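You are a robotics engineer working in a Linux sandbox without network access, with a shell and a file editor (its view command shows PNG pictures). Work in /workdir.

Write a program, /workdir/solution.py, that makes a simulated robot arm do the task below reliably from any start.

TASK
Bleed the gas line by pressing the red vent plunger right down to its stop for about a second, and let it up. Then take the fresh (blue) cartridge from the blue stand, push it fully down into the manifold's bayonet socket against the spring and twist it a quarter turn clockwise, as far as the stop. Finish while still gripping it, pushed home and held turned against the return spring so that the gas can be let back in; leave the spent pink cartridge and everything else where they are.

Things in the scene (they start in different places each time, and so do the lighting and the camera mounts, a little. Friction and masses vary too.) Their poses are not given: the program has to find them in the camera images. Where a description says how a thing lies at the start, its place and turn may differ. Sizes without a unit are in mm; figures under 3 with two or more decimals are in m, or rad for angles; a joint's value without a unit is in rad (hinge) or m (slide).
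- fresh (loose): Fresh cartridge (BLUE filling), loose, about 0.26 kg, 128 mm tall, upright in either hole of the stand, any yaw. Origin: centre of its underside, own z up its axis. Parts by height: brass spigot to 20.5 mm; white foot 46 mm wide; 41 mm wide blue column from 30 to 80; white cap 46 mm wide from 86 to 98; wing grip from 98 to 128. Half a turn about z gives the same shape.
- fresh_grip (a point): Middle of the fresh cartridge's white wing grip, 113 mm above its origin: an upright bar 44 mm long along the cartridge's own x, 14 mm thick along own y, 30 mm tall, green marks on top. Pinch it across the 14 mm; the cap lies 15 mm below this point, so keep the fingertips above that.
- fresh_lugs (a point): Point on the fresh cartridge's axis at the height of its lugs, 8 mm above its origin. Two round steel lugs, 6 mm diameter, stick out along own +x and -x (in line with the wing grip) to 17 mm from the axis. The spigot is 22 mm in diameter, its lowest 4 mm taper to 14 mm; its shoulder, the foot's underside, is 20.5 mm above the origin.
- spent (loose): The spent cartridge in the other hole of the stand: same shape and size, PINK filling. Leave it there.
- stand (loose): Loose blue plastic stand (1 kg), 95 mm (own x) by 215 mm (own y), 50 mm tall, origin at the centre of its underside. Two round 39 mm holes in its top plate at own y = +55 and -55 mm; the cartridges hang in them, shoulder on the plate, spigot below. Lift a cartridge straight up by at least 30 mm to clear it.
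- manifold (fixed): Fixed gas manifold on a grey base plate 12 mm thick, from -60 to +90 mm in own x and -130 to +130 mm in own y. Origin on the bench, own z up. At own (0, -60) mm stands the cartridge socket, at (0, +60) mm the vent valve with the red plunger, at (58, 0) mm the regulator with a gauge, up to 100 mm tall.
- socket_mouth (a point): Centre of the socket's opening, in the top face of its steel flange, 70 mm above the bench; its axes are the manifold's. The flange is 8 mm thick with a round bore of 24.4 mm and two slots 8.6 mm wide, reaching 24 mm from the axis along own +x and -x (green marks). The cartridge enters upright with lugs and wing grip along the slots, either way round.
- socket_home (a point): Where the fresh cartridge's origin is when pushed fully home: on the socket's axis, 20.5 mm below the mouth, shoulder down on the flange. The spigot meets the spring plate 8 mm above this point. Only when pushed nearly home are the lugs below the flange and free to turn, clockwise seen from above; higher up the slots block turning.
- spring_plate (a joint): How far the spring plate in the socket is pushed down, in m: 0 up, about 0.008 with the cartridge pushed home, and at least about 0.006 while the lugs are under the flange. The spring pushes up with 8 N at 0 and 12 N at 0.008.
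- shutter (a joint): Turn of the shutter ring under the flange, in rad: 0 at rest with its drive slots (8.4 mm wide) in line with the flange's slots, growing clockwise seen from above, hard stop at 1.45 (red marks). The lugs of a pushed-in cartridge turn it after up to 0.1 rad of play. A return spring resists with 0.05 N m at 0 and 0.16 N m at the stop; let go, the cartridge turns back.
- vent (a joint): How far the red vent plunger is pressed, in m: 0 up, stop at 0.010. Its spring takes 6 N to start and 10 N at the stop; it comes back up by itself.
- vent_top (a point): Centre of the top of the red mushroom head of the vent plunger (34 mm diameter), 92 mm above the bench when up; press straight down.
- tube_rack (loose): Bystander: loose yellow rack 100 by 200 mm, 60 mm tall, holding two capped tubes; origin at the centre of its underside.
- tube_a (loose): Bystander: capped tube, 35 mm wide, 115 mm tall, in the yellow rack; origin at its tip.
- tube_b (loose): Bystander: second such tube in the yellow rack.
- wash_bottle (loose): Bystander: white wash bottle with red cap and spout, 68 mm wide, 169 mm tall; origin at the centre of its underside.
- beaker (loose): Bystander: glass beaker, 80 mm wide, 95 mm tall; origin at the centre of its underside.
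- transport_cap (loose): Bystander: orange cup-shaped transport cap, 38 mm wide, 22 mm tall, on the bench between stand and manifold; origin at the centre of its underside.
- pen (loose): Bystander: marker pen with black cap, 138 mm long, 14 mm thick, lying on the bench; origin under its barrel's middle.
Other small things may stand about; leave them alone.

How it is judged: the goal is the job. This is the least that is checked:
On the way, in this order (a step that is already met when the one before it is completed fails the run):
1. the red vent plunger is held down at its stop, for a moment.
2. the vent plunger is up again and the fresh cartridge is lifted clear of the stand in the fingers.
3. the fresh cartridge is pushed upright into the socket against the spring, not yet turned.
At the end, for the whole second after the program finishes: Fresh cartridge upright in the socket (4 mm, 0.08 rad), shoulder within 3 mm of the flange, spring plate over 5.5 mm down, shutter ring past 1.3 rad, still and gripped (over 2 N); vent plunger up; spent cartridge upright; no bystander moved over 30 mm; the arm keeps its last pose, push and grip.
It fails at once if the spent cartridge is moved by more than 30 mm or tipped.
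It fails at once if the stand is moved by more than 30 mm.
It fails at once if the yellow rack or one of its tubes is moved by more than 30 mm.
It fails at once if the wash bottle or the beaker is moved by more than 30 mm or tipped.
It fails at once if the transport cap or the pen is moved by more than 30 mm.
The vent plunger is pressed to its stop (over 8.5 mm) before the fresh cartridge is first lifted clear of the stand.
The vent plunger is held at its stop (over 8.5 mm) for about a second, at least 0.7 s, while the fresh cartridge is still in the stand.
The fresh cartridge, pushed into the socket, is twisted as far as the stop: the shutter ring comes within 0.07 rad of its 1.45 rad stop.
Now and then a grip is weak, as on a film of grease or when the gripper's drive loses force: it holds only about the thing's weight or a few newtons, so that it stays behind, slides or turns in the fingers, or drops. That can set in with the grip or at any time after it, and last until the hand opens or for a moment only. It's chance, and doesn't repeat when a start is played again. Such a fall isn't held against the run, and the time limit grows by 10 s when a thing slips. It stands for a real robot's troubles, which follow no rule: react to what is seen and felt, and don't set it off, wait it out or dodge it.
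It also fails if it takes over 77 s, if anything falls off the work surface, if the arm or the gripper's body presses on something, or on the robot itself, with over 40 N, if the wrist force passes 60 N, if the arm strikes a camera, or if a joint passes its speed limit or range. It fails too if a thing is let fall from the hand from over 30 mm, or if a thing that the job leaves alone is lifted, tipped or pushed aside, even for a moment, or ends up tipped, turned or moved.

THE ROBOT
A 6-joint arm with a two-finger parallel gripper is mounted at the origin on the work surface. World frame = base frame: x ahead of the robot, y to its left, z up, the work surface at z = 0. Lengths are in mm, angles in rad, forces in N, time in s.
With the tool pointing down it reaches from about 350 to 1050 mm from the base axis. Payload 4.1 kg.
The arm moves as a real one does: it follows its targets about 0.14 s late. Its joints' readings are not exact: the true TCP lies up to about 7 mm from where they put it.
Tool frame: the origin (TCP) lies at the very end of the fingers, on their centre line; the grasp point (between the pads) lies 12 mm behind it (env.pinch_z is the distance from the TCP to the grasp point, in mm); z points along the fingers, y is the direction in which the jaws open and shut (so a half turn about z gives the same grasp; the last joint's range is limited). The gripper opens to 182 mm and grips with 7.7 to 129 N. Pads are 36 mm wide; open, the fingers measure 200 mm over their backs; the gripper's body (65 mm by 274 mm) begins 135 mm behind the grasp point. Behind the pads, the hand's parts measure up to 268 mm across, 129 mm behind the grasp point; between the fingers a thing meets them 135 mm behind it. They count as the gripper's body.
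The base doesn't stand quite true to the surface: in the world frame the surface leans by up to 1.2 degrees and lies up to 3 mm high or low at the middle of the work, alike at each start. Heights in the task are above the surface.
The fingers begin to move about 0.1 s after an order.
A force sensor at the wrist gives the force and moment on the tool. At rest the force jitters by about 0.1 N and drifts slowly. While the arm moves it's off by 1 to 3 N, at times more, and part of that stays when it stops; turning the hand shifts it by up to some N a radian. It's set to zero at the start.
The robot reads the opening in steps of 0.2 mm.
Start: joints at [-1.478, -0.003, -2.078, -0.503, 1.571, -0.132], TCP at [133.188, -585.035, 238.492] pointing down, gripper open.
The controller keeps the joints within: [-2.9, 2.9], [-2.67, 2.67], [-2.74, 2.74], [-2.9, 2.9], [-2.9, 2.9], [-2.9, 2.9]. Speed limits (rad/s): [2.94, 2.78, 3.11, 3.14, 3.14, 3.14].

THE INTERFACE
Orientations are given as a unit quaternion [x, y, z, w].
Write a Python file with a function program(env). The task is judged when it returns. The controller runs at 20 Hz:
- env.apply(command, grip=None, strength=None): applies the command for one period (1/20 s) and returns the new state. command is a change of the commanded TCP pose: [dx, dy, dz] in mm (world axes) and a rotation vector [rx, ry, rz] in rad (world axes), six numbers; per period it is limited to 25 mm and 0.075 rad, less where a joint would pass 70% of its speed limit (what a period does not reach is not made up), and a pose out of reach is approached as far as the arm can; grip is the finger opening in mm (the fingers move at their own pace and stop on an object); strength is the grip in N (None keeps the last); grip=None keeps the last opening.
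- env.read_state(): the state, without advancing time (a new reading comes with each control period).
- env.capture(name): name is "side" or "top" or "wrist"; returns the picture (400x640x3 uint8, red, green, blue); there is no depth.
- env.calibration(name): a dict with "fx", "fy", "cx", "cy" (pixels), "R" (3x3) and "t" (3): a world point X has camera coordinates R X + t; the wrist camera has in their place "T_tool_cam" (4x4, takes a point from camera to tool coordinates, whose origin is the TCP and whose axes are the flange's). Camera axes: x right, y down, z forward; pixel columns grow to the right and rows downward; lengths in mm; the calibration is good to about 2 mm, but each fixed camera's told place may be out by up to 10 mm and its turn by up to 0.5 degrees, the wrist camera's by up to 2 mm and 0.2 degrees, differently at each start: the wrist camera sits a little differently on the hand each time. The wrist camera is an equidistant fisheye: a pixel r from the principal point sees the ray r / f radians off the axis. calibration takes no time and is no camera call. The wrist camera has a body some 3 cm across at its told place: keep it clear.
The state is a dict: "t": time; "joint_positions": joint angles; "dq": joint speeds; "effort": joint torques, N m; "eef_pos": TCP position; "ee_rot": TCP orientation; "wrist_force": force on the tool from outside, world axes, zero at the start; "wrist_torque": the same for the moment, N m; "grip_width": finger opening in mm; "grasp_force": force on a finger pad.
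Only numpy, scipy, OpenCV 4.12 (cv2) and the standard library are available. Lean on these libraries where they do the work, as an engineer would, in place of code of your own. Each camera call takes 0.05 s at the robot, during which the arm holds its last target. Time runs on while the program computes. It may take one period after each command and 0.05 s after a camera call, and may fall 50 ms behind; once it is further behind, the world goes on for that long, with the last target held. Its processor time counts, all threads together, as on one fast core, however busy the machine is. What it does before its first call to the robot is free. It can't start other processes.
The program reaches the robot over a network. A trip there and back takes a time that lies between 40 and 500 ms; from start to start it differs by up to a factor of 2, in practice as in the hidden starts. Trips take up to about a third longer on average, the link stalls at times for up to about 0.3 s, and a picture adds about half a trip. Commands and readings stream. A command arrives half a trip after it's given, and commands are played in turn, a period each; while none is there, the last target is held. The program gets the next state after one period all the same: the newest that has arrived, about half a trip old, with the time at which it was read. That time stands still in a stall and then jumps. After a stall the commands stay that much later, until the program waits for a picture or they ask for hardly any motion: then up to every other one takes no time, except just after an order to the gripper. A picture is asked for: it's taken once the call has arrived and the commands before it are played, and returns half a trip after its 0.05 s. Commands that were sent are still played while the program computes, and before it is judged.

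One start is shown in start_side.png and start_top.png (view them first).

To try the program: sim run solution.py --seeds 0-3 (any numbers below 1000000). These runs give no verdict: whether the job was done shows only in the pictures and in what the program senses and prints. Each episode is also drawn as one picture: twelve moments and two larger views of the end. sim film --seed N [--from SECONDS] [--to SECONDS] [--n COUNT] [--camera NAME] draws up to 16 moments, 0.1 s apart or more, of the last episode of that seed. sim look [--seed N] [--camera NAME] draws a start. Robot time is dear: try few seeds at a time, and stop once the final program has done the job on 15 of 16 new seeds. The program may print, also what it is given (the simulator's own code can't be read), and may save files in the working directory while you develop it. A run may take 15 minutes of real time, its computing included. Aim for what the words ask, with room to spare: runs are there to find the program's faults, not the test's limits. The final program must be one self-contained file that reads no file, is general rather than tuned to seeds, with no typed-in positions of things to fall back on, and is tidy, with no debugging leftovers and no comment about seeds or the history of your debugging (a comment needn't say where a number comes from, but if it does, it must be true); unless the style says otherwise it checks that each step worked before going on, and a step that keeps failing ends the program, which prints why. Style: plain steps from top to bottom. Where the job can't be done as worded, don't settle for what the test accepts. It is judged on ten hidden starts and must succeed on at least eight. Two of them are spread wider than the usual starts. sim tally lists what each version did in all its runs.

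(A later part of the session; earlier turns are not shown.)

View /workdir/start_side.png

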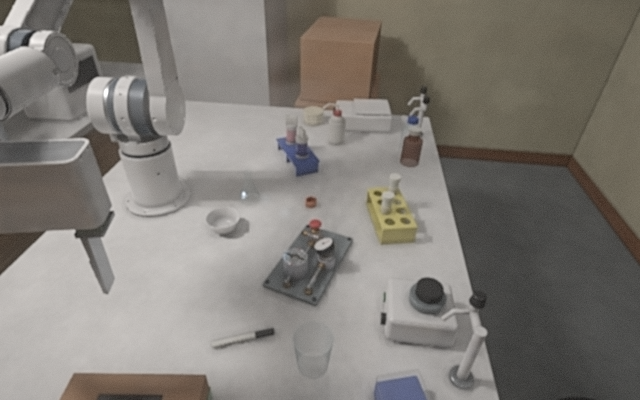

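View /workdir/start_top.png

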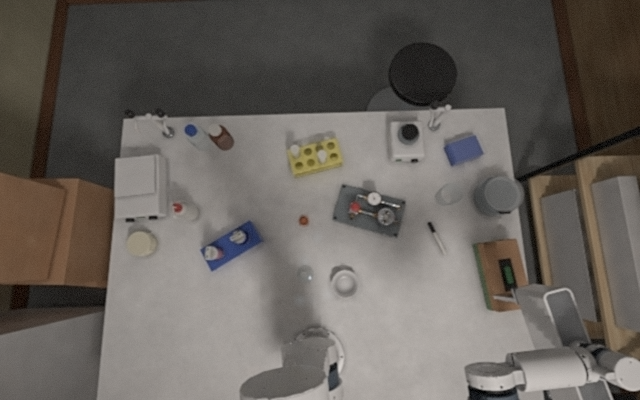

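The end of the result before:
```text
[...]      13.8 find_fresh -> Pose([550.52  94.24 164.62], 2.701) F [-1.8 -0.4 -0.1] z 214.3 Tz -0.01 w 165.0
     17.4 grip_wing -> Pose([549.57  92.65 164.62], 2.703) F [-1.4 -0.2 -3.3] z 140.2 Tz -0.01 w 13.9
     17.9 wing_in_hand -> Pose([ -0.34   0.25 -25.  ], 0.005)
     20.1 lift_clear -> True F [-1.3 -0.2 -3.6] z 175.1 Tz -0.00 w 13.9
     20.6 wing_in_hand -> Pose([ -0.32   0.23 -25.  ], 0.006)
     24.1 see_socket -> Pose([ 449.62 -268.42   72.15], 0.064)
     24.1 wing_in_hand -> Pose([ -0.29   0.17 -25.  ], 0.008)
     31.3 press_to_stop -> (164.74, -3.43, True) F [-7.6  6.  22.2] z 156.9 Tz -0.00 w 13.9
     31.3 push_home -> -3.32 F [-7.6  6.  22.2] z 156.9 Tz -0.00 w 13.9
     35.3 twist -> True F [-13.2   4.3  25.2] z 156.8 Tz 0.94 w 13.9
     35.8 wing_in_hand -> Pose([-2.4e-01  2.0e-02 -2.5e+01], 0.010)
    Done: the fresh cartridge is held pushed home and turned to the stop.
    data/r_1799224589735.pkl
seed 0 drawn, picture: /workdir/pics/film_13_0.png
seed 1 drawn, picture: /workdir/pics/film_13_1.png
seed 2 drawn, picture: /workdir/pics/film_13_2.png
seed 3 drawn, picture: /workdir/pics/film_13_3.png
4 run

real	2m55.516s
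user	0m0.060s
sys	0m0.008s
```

```bash
cd /workdir; cat > show.py <<'E'
import pickle,sys,numpy as np,cv2
from scipy.spatial.transform import Rotation
np.set_printoptions(precision=1,suppress=True,linewidth=200)
D=pickle.load(open(sys.argv[1],'rb')); t0,t1=float(sys.argv[2]),float(sys.argv[3]); k=int(sys.argv[4]) if len(sys.argv)>4 else 2
p=np.array([133.188,-585.035,238.492])
for i,(c,g,s) in enumerate(D['log']):
    p=p+c[:3]
    if t0<=s['t']<=t1 and i%k==0:
        R=Rotation.from_quat(s['ee_rot']).as_matrix()
        print('%.2f cz %.1f'%(s['t'],p[2]),s['eef_pos']-[*p[:2],0],s['wrist_force'],'Tz %.2f yaw %.3f w %.1f g %.1f'%(s['wrist_torque'][2],np.arctan2(R[1,0],R[0,0]),s['grip_width'],s['grasp_force']))
im=[cv2.putText(s[1][...,::-1].copy(),'%.1f'%s[2]['t'],(5,390),0,.8,(0,255,255),2) for s in D['shots']][-12:]; im+=[im[0]*0]*(-len(im)%3)
cv2.imwrite('m.png',np.vstack([np.hstack(im[i:i+3]) for i in range(0,len(im),3)]))
E
python3 show.py data/r_1799224589735.pkl 4 11.5 3;  python3 show.py data/r_1799224589735.pkl 14 20 3; python3 show.py data/r_1799224642990.pkl 28 45 3
```

View /workdir/m.png

```text
4.09 cz 123.4 [ -0.9  -1.1 130.5] [-1.5  1.2  0.1] Tz 0.00 yaw 0.056 w 0.5 g 0.0
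4.23 cz 113.1 [  0.7  -0.3 128.2] [-1.3  0.1  0.5] Tz -0.00 yaw 0.054 w 0.5 g 0.0
4.38 cz 106.6 [  0.5  -0.1 119.1] [-1.9 -0.4  0.1] Tz -0.00 yaw 0.053 w 0.5 g 0.0
4.54 cz 103.3 [ -0.8   0.5 108.4] [-2.2  0.6 -0.7] Tz -0.00 yaw 0.053 w 0.5 g 0.0
4.68 cz 101.6 [ -0.5   0.4 104.3] [-1.5  0.2 -0.2] Tz 0.00 yaw 0.053 w 0.5 g 0.0
4.84 cz 100.6 [  0.    0.1 102.4] [-2.   0.1 -0.4] Tz -0.01 yaw 0.053 w 0.5 g 0.0
4.99 cz 99.5 [  0.4   0.4 101.3] [-2.2  0.1 -0.2] Tz 0.00 yaw 0.053 w 0.5 g 0.0
5.14 cz 98.5 [  0.4   0.4 100.3] [-1.7 -0.   0. ] Tz 0.00 yaw 0.053 w 0.5 g 0.0
5.29 cz 97.4 [ 0.3  0.5 99.1] [-1.6  0.1 -0.4] Tz 0.00 yaw 0.053 w 0.5 g 0.0
5.44 cz 96.4 [ 0.2  0.5 98. ] [-1.7  0.   0.2] Tz 0.00 yaw 0.053 w 0.5 g 0.0
5.59 cz 95.3 [ 0.2  0.5 96.9] [-1.7  0.  -0.1] Tz -0.00 yaw 0.053 w 0.5 g 0.0
5.74 cz 94.3 [ 0.2  0.5 95.9] [-1.6  0.3  0.1] Tz -0.00 yaw 0.053 w 0.5 g 0.0
5.89 cz 93.2 [ 0.2  0.5 94.8] [-1.8  0.4 -0.2] Tz -0.01 yaw 0.053 w 0.5 g 0.0
6.04 cz 92.2 [ 0.2  0.5 93.7] [-1.8 -0.1  0.1] Tz -0.00 yaw 0.053 w 0.5 g 0.0
6.19 cz 91.6 [ 0.4  0.5 92.8] [-4.7  1.9  6. ] Tz 0.02 yaw 0.053 w 0.5 g 2.9
6.33 cz 91.2 [ 0.4  0.5 92. ] [-4.8  1.8  5.9] Tz 0.01 yaw 0.053 w 0.5 g 3.1
6.49 cz 90.8 [ 0.4  0.5 91.5] [-4.9  2.   6.4] Tz 0.02 yaw 0.053 w 0.5 g 3.2
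6.64 cz 90.5 [ 0.4  0.4 91.2] [-5.2  2.3  6.6] Tz 0.02 yaw 0.053 w 0.5 g 3.2
6.78 cz 90.1 [ 0.4  0.5 90.8] [-5.   2.1  6.7] Tz 0.02 yaw 0.053 w 0.5 g 3.3
6.94 cz 89.7 [ 0.4  0.5 90.5] [-5.4  2.3  6.7] Tz 0.02 yaw 0.053 w 0.5 g 3.4
7.09 cz 89.3 [ 0.4  0.5 90.1] [-5.   2.2  7.1] Tz 0.01 yaw 0.053 w 0.5 g 3.5
7.24 cz 89.0 [ 0.4  0.4 89.7] [-5.1  2.4  7. ] Tz 0.02 yaw 0.053 w 0.5 g 3.5
7.32 cz 88.6 [ 0.4  0.4 89.5] [-5.5  2.5  7. ] Tz 0.01 yaw 0.053 w 0.5 g 3.6
7.54 cz 88.2 [ 0.4  0.4 89.1] [-5.4  2.5  7.4] Tz 0.02 yaw 0.053 w 0.5 g 3.7
7.69 cz 87.8 [ 0.4  0.5 88.8] [-5.7  2.6  7.2] Tz 0.02 yaw 0.053 w 0.5 g 3.7
7.83 cz 87.5 [ 0.4  0.4 88.4] [-5.5  2.6  7.4] Tz 0.02 yaw 0.053 w 0.5 g 3.8
7.98 cz 87.1 [ 0.4  0.4 88.1] [-5.7  2.7  7.6] Tz 0.03 yaw 0.053 w 0.5 g 3.9
8.12 cz 86.7 [ 0.4  0.4 87.7] [-5.3  2.6  7.8] Tz 0.02 yaw 0.053 w 0.5 g 3.9
8.29 cz 86.3 [ 0.4  0.4 87.3] [-5.6  3.   7.9] Tz 0.02 yaw 0.053 w 0.5 g 4.0
8.43 cz 86.0 [ 0.4  0.4 87. ] [-5.6  2.9  8.2] Tz 0.02 yaw 0.053 w 0.5 g 4.1
8.58 cz 85.6 [ 0.4  0.4 86.6] [-5.7  3.1  8.2] Tz 0.02 yaw 0.053 w 0.5 g 4.2
8.74 cz 85.2 [ 0.4  0.4 86.2] [-5.6  3.4  8.2] Tz 0.02 yaw 0.053 w 0.5 g 4.2
8.89 cz 84.8 [ 0.4  0.4 85.8] [-5.7  3.4  8.3] Tz 0.03 yaw 0.053 w 0.5 g 4.3
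9.04 cz 84.5 [ 0.4  0.4 85.5] [-5.9  3.6  8.7] Tz 0.03 yaw 0.053 w 0.5 g 4.4
9.19 cz 84.1 [ 0.5  0.4 85.1] [-5.9  3.3  8.8] Tz 0.02 yaw 0.053 w 0.5 g 4.4
9.33 cz 83.7 [ 0.5  0.4 84.7] [-6.   3.4  9.1] Tz 0.02 yaw 0.053 w 0.5 g 4.5
9.47 cz 83.3 [ 0.5  0.4 84.4] [-6.1  3.5  9.1] Tz 0.03 yaw 0.053 w 0.5 g 4.6
9.64 cz 83.0 [ 0.5  0.4 84. ] [-6.3  4.   9.2] Tz 0.03 yaw 0.053 w 0.5 g 4.7
9.79 cz 82.6 [ 0.5  0.4 83.6] [-6.2  3.9  9.5] Tz 0.03 yaw 0.053 w 0.5 g 4.7
9.92 cz 82.2 [ 0.5  0.4 83.3] [-6.1  3.9  9.6] Tz 0.02 yaw 0.053 w 0.5 g 4.8
10.08 cz 82.1 [ 0.7  0.3 83.2] [-14.2   7.9  23.5] Tz 0.07 yaw 0.053 w 0.5 g 11.8
10.24 cz 82.1 [ 0.9  0.2 83.1] [-20.   10.8  34.7] Tz 0.08 yaw 0.053 w 0.5 g 17.3
10.38 cz 82.1 [ 0.9  0.2 83.1] [-21.7  11.5  36.5] Tz 0.08 yaw 0.053 w 0.5 g 18.2
10.53 cz 82.1 [ 0.9  0.2 83.1] [-21.4  11.6  36.5] Tz 0.08 yaw 0.053 w 0.5 g 18.2
10.68 cz 82.1 [ 0.9  0.2 83.1] [-21.5  11.6  36.3] Tz 0.08 yaw 0.053 w 0.5 g 18.2
10.83 cz 84.1 [ 0.9  0.2 83.1] [-21.5  11.7  36.4] Tz 0.09 yaw 0.053 w 0.5 g 18.2
10.98 cz 93.2 [ 0.9  0.2 83.1] [-21.4  11.6  36.5] Tz 0.09 yaw 0.053 w 0.5 g 18.2
11.08 cz 104.6 [ 0.3  0.5 83.4] [-0.7  1.6  7.5] Tz 0.00 yaw 0.053 w 0.5 g 4.8
11.28 cz 111.6 [-3.1  2.3 91.9] [ 3.1 -3.3  5. ] Tz -0.04 yaw 0.053 w 0.5 g 2.9
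11.44 cz 117.2 [ -4.3   3.  101.4] [-2.5  0.5 -0.6] Tz 0.01 yaw 0.053 w 0.5 g 0.0
14.00 cz 208.5 [  0.1   8.6 214.3] [-2.2  1.  -0. ] Tz 0.00 yaw -0.001 w 165.0 g 0.0
14.14 cz 194.9 [  3.7  28.  215.3] [-3.1  0.5 -0.1] Tz 0.01 yaw -0.031 w 147.7 g 0.0
14.31 cz 183.0 [  7.9  33.9 208.7] [-0.5  1.5  0.3] Tz -0.01 yaw -0.166 w 107.0 g 0.0
14.46 cz 180.3 [  5.8  18.9 194.3] [-1.2  0.6 -0.4] Tz -0.02 yaw -0.327 w 74.3 g 0.0
14.61 cz 180.3 [  4.2   8.4 186.4] [-1.1 -0.5 -0.4] Tz -0.00 yaw -0.411 w 70.2 g 0.0
14.76 cz 180.3 [  2.8   4.6 183.9] [-1.2  0.8 -0.1] Tz -0.01 yaw -0.430 w 70.0 g 0.0
14.93 cz 173.8 [  1.2   2.  181.6] [-1.4  0.1 -0. ] Tz -0.01 yaw -0.437 w 70.0 g 0.0
15.22 cz 157.5 [  0.7   0.5 180.6] [-1.2  0.3 -0.1] Tz -0.00 yaw -0.440 w 70.0 g 0.0
15.37 cz 139.6 [  1.5   0.9 180.1] [-0.8  0.4  1. ] Tz -0.01 yaw -0.440 w 70.0 g 0.0
15.53 cz 129.1 [  1.9   0.9 169.6] [-0.5 -0.2  0.8] Tz -0.01 yaw -0.441 w 70.0 g 0.0
15.68 cz 128.7 [  0.4   0.4 150.9] [-0.6  0.5 -0.4] Tz -0.00 yaw -0.442 w 70.0 g 0.0
15.83 cz 130.5 [ -1.   -0.2 134.1] [-1.3  0.2 -1.5] Tz -0.01 yaw -0.443 w 70.0 g 0.0
15.97 cz 133.3 [ -1.3  -0.4 127.5] [-0.9 -0.  -1.1] Tz -0.01 yaw -0.442 w 70.0 g 0.0
16.13 cz 136.4 [ -0.9  -0.4 127.8] [-1.   0.2 -0.1] Tz -0.00 yaw -0.440 w 70.0 g 0.0
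16.28 cz 138.9 [ -0.7  -0.4 129.8] [-0.8  0.2  0.2] Tz -0.00 yaw -0.440 w 70.0 g 0.0
16.43 cz 140.3 [ -3.2  -0.4 132.1] [-2.2  0.4 -0.3] Tz 0.00 yaw -0.439 w 70.0 g 0.0
16.58 cz 140.3 [ -1.8  -0.4 136.5] [-1.4  0.4 -0. ] Tz -0.00 yaw -0.439 w 70.0 g 0.0
16.73 cz 140.3 [ -0.4  -0.4 139.5] [-1.1  0.1  0.1] Tz -0.00 yaw -0.439 w 70.0 g 0.0
16.88 cz 140.3 [ -0.2  -0.4 140.1] [-1.3  0.2 -0.6] Tz -0.02 yaw -0.439 w 70.0 g 0.0
17.02 cz 140.3 [ -0.2  -0.4 140.2] [-1.3  0.3 -0.1] Tz -0.00 yaw -0.439 w 69.1 g 0.0
17.18 cz 140.3 [ -0.1  -0.4 140.3] [-1.1  0.4 -0.3] Tz -0.00 yaw -0.439 w 34.8 g 0.0
17.32 cz 140.3 [ -0.1  -0.4 140.2] [-0.5 -1.3 -2.8] Tz -0.01 yaw -0.439 w 13.9 g 49.7
17.48 cz 140.3 [ -0.2  -0.4 140.2] [-1.2  0.3 -3. ] Tz -0.00 yaw -0.439 w 13.9 g 49.7
17.63 cz 140.3 [ -0.2  -0.4 140.2] [-1.   0.1 -3.2] Tz -0.01 yaw -0.439 w 13.9 g 49.7
17.95 cz 140.8 [ -0.2  -0.3 140.2] [-1.3  0.5 -3.2] Tz -0.01 yaw -0.439 w 13.9 g 49.7
18.11 cz 142.3 [ -0.2  -0.4 140.2] [-0.8  0.2 -2.8] Tz 0.00 yaw -0.439 w 13.9 g 49.7
18.26 cz 143.8 [ -0.9  -0.4 140.8] [-1.   0.5 -3.6] Tz 0.00 yaw -0.439 w 13.9 g 49.7
18.41 cz 145.3 [  0.2   0.2 143.4] [-1.2  0.1 -2.9] Tz -0.01 yaw -0.439 w 13.9 g 49.7
18.56 cz 146.8 [  0.1   0.2 144.8] [-0.9  0.4 -3.5] Tz -0.00 yaw -0.439 w 13.9 g 49.7
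18.71 cz 148.3 [ -0.    0.2 146.2] [-1.2  0.5 -3.6] Tz -0.00 yaw -0.439 w 13.9 g 49.7
18.86 cz 149.8 [  0.    0.2 147.7] [-1.   0.7 -3.4] Tz -0.01 yaw -0.439 w 13.9 g 49.7
19.01 cz 151.3 [  0.    0.2 149.2] [-1.2  0.3 -3.3] Tz -0.01 yaw -0.439 w 13.9 g 49.7
19.14 cz 152.8 [  0.    0.2 150.6] [-1.2  0.2 -3.8] Tz -0.01 yaw -0.439 w 13.9 g 49.7
19.31 cz 154.3 [  0.    0.1 152.2] [-0.9  0.2 -3.5] Tz -0.01 yaw -0.439 w 13.9 g 49.7
19.46 cz 155.7 [ -0.    0.2 153.6] [-1.2  0.3 -3.4] Tz -0.00 yaw -0.439 w 13.9 g 49.7
19.60 cz 160.1 [  0.    0.2 155. ] [-1.   0.2 -3.2] Tz -0.01 yaw -0.439 w 13.9 g 49.7
19.76 cz 167.8 [ -0.4   0.2 157.3] [-0.7  0.1 -3.6] Tz -0.01 yaw -0.439 w 13.9 g 49.7
19.91 cz 175.6 [ -0.3   0.2 163.7] [-1.5  0.4 -3.4] Tz -0.00 yaw -0.439 w 13.9 g 49.7
28.14 cz 215.5 [ -1.1   0.7 227. ] [-5.2 -1.2 -5.7] Tz 0.05 yaw -0.365 w 13.9 g 50.0
28.42 cz 215.5 [ -4.    2.1 217.2] [-6.4 -1.7 -2.6] Tz 0.03 yaw -0.366 w 13.9 g 50.0
28.68 cz 215.5 [-22.5   8.8 216. ] [-6.1 -1.7 -3.3] Tz 0.03 yaw -0.366 w 13.9 g 50.0
28.82 cz 215.5 [-40.8  16.3 215.4] [-6.3 -1.9 -3.2] Tz 0.04 yaw -0.366 w 13.9 g 50.0
28.98 cz 214.7 [-41.2  18.  211. ] [-7.4 -1.2 -4.3] Tz 0.04 yaw -0.359 w 13.9 g 50.0
29.14 cz 208.0 [-23.2  13.  209.7] [-4.9 -2.3 -2.7] Tz 0.04 yaw -0.345 w 13.9 g 50.0
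29.28 cz 197.5 [ -9.    7.  209.1] [-6.1 -2.6 -3.9] Tz 0.04 yaw -0.339 w 13.9 g 50.0
29.43 cz 188.7 [ -2.2   3.2 210.8] [-6.8 -2.2 -3.2] Tz 0.04 yaw -0.340 w 13.9 g 50.0
29.59 cz 184.2 [  4.7   1.1 211.3] [-5.8 -1.6 -1.2] Tz 0.04 yaw -0.342 w 13.9 g 50.0
29.73 cz 181.9 [  2.5   0.1 199.4] [-6.7 -1.8 -3.9] Tz 0.04 yaw -0.343 w 13.9 g 50.0
29.88 cz 180.7 [ -0.1   0.1 187.8] [-6.1 -2.  -4. ] Tz 0.04 yaw -0.344 w 13.9 g 50.0
30.03 cz 179.7 [  0.2   0.  184. ] [-6.2 -2.1 -3.3] Tz 0.04 yaw -0.344 w 13.9 g 50.0
30.15 cz 178.6 [  0.2  -0.  182.4] [-6.4 -2.1 -2.9] Tz 0.04 yaw -0.344 w 13.9 g 50.0
30.34 cz 177.9 [  0.2  -0.  180.7] [-6.  -1.9 -3.1] Tz 0.04 yaw -0.344 w 13.9 g 50.0
30.49 cz 177.2 [  0.1   0.  179.6] [-6.  -1.7 -2.9] Tz 0.04 yaw -0.344 w 13.9 g 50.0
30.62 cz 176.2 [  0.1   0.  178.6] [-6.3 -1.9 -2.9] Tz 0.04 yaw -0.344 w 13.9 g 50.0
30.79 cz 175.1 [  0.    0.  177.6] [-6.2 -1.6 -2.8] Tz 0.04 yaw -0.344 w 13.9 g 50.0
30.93 cz 174.1 [  0.    0.  176.7] [-6.2 -2.  -2.9] Tz 0.04 yaw -0.344 w 13.9 g 50.0
31.07 cz 173.0 [ -0.    0.  175.7] [-6.3 -2.1 -3. ] Tz 0.04 yaw -0.344 w 13.9 g 50.0
31.24 cz 172.0 [  0.    0.  174.5] [-6.  -1.7 -3.2] Tz 0.04 yaw -0.344 w 13.9 g 50.0
31.37 cz 170.9 [  0.    0.  173.6] [-6.3 -2.  -3.1] Tz 0.04 yaw -0.344 w 13.9 g 50.0
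31.54 cz 169.9 [ -0.    0.  172.4] [-6.1 -1.8 -2.8] Tz 0.04 yaw -0.344 w 13.9 g 50.0
31.68 cz 168.8 [ -0.    0.  171.4] [-6.2 -1.8 -3. ] Tz 0.04 yaw -0.344 w 13.9 g 50.0
31.82 cz 167.8 [  0.    0.  170.5] [-5.9 -1.8 -2.9] Tz 0.04 yaw -0.344 w 13.9 g 50.0
31.82 cz 167.1 [  0.    0.  170.5] [-5.9 -1.8 -2.9] Tz 0.04 yaw -0.344 w 13.9 g 50.0
32.13 cz 167.1 [ -0.    0.  168.3] [-6.2 -1.8 -3. ] Tz 0.03 yaw -0.344 w 13.9 g 50.0
32.28 cz 166.4 [  0.    0.  167.4] [-5.9 -1.9 -3.2] Tz 0.04 yaw -0.344 w 13.9 g 50.0
32.43 cz 165.3 [  0.    0.  166.9] [-6.2 -1.9 -3.1] Tz 0.05 yaw -0.344 w 13.9 g 50.0
32.58 cz 164.3 [  0.   0. 166.] [-6.3 -1.6 -3. ] Tz 0.04 yaw -0.344 w 13.9 g 50.0
32.73 cz 163.4 [  0.4  -0.  165.4] [-6.9 -2.3  2.8] Tz 0.04 yaw -0.344 w 13.9 g 50.0
32.88 cz 163.1 [  0.9  -0.3 164.8] [-6.3 -2.1  5. ] Tz 0.05 yaw -0.344 w 13.9 g 50.0
33.04 cz 162.7 [  0.6  -0.3 163.9] [-6.  -1.8  5.2] Tz 0.04 yaw -0.344 w 13.9 g 50.0
33.18 cz 162.3 [  0.6  -0.3 163.5] [-6.1 -1.4  5.8] Tz 0.04 yaw -0.344 w 13.9 g 50.0
33.34 cz 161.9 [  0.6  -0.3 163.2] [-6.2 -1.6  5.9] Tz 0.03 yaw -0.344 w 13.9 g 50.0
33.49 cz 161.6 [  0.7  -0.3 162.8] [-6.4 -1.3  6.1] Tz 0.04 yaw -0.344 w 13.9 g 50.0
33.63 cz 161.2 [  0.7  -0.3 162.5] [-6.4 -1.4  6. ] Tz 0.04 yaw -0.344 w 13.9 g 50.0
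33.77 cz 160.8 [  0.7  -0.3 162.1] [-6.3 -1.5  6.3] Tz 0.04 yaw -0.344 w 13.9 g 50.0
33.93 cz 160.4 [  0.7  -0.3 161.7] [-6.9 -1.5  6.5] Tz 0.04 yaw -0.344 w 13.9 g 50.0
34.08 cz 160.1 [  0.7  -0.3 161.4] [-6.3 -1.5  6.9] Tz 0.03 yaw -0.344 w 13.9 g 50.0
34.23 cz 159.7 [  0.8  -0.3 161.1] [-6.5 -1.5  6.8] Tz 0.04 yaw -0.344 w 13.9 g 50.0
34.38 cz 159.3 [  0.8  -0.3 160.7] [-6.4 -1.5  7. ] Tz 0.04 yaw -0.344 w 13.9 g 50.0
34.39 cz 158.9 [  0.8  -0.3 160.7] [-6.8 -1.6  7.1] Tz 0.03 yaw -0.344 w 13.9 g 50.0
34.68 cz 158.8 [  0.8  -0.3 160.1] [-6.3 -1.9  7.2] Tz 0.03 yaw -0.344 w 13.9 g 50.0
34.83 cz 158.4 [  0.9  -0.3 159.9] [-6.4 -1.6  7.1] Tz 0.04 yaw -0.344 w 13.9 g 50.0
34.98 cz 158.1 [  0.9  -0.3 159.7] [-6.3 -1.7  7. ] Tz 0.04 yaw -0.344 w 13.9 g 50.0
35.11 cz 157.7 [  0.9  -0.3 159.4] [-6.  -1.7  6.9] Tz 0.04 yaw -0.344 w 13.9 g 50.0
35.29 cz 157.3 [  0.9  -0.3 158.9] [-6.6 -1.7  7.2] Tz 0.03 yaw -0.344 w 13.9 g 50.0
35.44 cz 156.9 [  0.9  -0.3 158.5] [-6.4 -2.   7. ] Tz 0.03 yaw -0.344 w 13.9 g 50.0
35.58 cz 156.6 [  0.9  -0.3 158.2] [-6.1 -1.9  7.2] Tz 0.04 yaw -0.344 w 13.9 g 50.0
35.74 cz 156.2 [  0.9  -0.3 157.8] [-6.4 -2.   6.7] Tz 0.04 yaw -0.344 w 13.9 g 50.0
35.89 cz 155.8 [  0.9  -0.3 157.4] [-6.3 -1.7  7.1] Tz 0.05 yaw -0.344 w 13.9 g 50.0
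36.04 cz 155.4 [  0.9  -0.3 157. ] [-6.3 -1.7  7.3] Tz 0.04 yaw -0.344 w 13.9 g 50.0
36.19 cz 155.1 [  0.9  -0.3 156.7] [-6.3 -1.6  7.3] Tz 0.04 yaw -0.344 w 13.9 g 50.0
36.33 cz 154.7 [  0.9  -0.3 156.3] [-6.2 -1.7  7.1] Tz 0.05 yaw -0.344 w 13.9 g 50.0
36.46 cz 154.3 [  0.9  -0.3 156. ] [-6.2 -1.9  7.2] Tz 0.04 yaw -0.344 w 13.9 g 50.0
36.63 cz 153.9 [  0.9  -0.3 155.6] [-6.2 -1.7  7.3] Tz 0.03 yaw -0.344 w 13.9 g 50.0
36.77 cz 153.6 [  0.9  -0.3 155.2] [-6.3 -1.5  7.1] Tz 0.04 yaw -0.344 w 13.9 g 50.0
36.92 cz 153.2 [  0.9  -0.3 154.8] [-6.1 -1.6  7.1] Tz 0.03 yaw -0.344 w 13.9 g 50.0
37.09 cz 152.8 [  0.9  -0.3 154.4] [-6.1 -1.7  7.1] Tz 0.04 yaw -0.344 w 13.9 g 50.0
37.23 cz 152.4 [  0.9  -0.3 154.1] [-6.2 -1.6  7.3] Tz 0.04 yaw -0.344 w 13.9 g 50.0
37.38 cz 152.1 [  0.9  -0.3 153.7] [-6.  -1.9  7.3] Tz 0.03 yaw -0.344 w 13.9 g 50.1
37.54 cz 151.7 [  0.9  -0.3 153.3] [-6.1 -2.   7.2] Tz 0.03 yaw -0.344 w 13.9 g 50.1
37.68 cz 151.3 [  1.   -0.3 153. ] [-6.3 -1.8  7.5] Tz 0.04 yaw -0.344 w 13.9 g 50.3
37.83 cz 150.9 [  1.   -0.3 152.6] [-6.2 -1.7  7.8] Tz 0.04 yaw -0.344 w 13.9 g 50.4
37.98 cz 150.6 [  1.   -0.3 152.3] [-6.2 -1.9  7.9] Tz 0.03 yaw -0.344 w 13.9 g 50.5
38.13 cz 150.2 [  1.   -0.3 151.9] [-6.5 -1.8  8. ] Tz 0.04 yaw -0.344 w 13.9 g 50.7
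38.28 cz 149.8 [  1.1  -0.3 151.6] [-6.1 -1.6  7.9] Tz 0.04 yaw -0.344 w 13.9 g 50.8
38.44 cz 149.4 [  1.1  -0.3 151.2] [-5.9 -1.7  8.5] Tz 0.04 yaw -0.344 w 13.9 g 51.0
38.59 cz 149.1 [  1.1  -0.3 150.9] [-5.9 -1.9  8.6] Tz 0.04 yaw -0.344 w 13.9 g 51.1
38.73 cz 148.7 [  1.3  -0.3 150.7] [-7.1 -1.8 11.6] Tz 0.04 yaw -0.344 w 13.9 g 53.8
38.81 cz 148.4 [  1.5  -0.4 150.7] [-8.3 -2.1 13.8] Tz 0.04 yaw -0.344 w 13.9 g 55.5
39.04 cz 148.4 [  2.1  -0.4 150.7] [-11.1  -2.5  20.4] Tz 0.04 yaw -0.344 w 13.9 g 59.8
39.18 cz 148.4 [  2.3  -0.5 150.7] [-11.9  -2.7  22.3] Tz 0.04 yaw -0.344 w 13.9 g 61.0
39.34 cz 148.4 [  2.3  -0.5 150.7] [-11.9  -2.8  22.6] Tz 0.04 yaw -0.344 w 13.9 g 61.2
39.48 cz 148.4 [  2.3  -0.5 150.7] [-12.   -2.6  22.6] Tz 0.04 yaw -0.344 w 13.9 g 61.2
39.62 cz 148.4 [  2.3  -0.5 150.7] [-11.9  -2.7  22.4] Tz 0.04 yaw -0.344 w 13.9 g 61.2
39.78 cz 148.5 [  2.3  -0.5 150.7] [-12.2  -2.8  22.3] Tz 0.04 yaw -0.344 w 13.9 g 61.2
39.93 cz 149.7 [  2.3  -0.5 150.7] [-11.9  -2.7  22.8] Tz 0.04 yaw -0.344 w 13.9 g 61.2
40.08 cz 152.0 [  2.3  -0.5 150.7] [-12.1  -2.8  22.4] Tz 0.04 yaw -0.344 w 13.9 g 61.2
40.23 cz 154.9 [  2.3  -0.5 150.7] [-11.8  -2.7  22.2] Tz 0.04 yaw -0.344 w 13.9 g 61.2
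40.38 cz 157.7 [  0.4  -0.2 150.6] [-3.5 -1.9 11.6] Tz 0.03 yaw -0.344 w 13.9 g 57.6
40.54 cz 159.7 [ -2.4   0.1 150.9] [-2.5 -0.4  8.3] Tz 0.02 yaw -0.344 w 13.9 g 56.0
40.69 cz 160.4 [ -3.1   0.2 152.8] [-3.4  0.4  7.1] Tz 0.02 yaw -0.344 w 13.9 g 55.3
40.84 cz 160.4 [ -3.1   0.1 154.3] [-4.   0.8  6.1] Tz 0.03 yaw -0.344 w 13.9 g 55.3
40.98 cz 160.4 [ -3.1   0.2 154.7] [-3.4  0.6  5.8] Tz 0.03 yaw -0.344 w 13.9 g 55.4
41.13 cz 160.4 [ -3.1   0.2 154.7] [-3.1  0.7  5.7] Tz 0.03 yaw -0.344 w 13.9 g 55.5
41.29 cz 160.4 [ -3.2   0.1 154.7] [-5.2 -2.1  6.5] Tz 0.04 yaw -0.344 w 16.7 g 3.3
41.42 cz 160.4 [ -3.4   0.1 154.5] [-5.3 -1.6  6. ] Tz 0.03 yaw -0.344 w 44.9 g 3.0
41.58 cz 160.4 [ -3.9   0.2 154.1] [-5.2 -0.9  3.2] Tz 0.03 yaw -0.344 w 68.6 g 1.9
41.73 cz 171.6 [ -3.1   0.1 156.1] [-6.4 -2.3 -0.1] Tz 0.03 yaw -0.344 w 69.9 g 0.0
41.89 cz 193.8 [ -2.2  -0.  160.7] [-6.8 -1.7 -1.3] Tz 0.04 yaw -0.344 w 70.0 g 0.1
42.04 cz 205.0 [ -1.8  -0.  177. ] [-5.5 -2.2 -0.9] Tz 0.04 yaw -0.344 w 70.0 g 0.1
42.18 cz 205.0 [  0.6   0.3 197.8] [-5.5 -1.9  1.4] Tz 0.03 yaw -0.344 w 70.0 g 0.0
42.32 cz 205.0 [  1.2   0.3 205.5] [-5.9 -2.3  0.8] Tz 0.04 yaw -0.344 w 70.0 g 0.0
42.49 cz 205.0 [ -0.4   0.3 204.6] [-6.2 -2.1  0.1] Tz 0.04 yaw -0.343 w 70.0 g 0.0
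42.83 cz 205.0 [ -0.5  -0.4 204.4] [-5.9 -2.1 -0.1] Tz 0.04 yaw -0.344 w 70.0 g 0.0
43.01 cz 205.0 [  0.1  -0.4 205.2] [-6.3 -1.8  0.1] Tz 0.04 yaw -0.344 w 70.0 g 0.0
43.16 cz 205.0 [  0.4  -0.5 205.5] [-6.2 -1.8  0.1] Tz 0.04 yaw -0.344 w 70.0 g 0.0
43.31 cz 205.0 [  0.4  -0.5 205.5] [-6.1 -2.1  0. ] Tz 0.04 yaw -0.343 w 70.0 g 0.0
```

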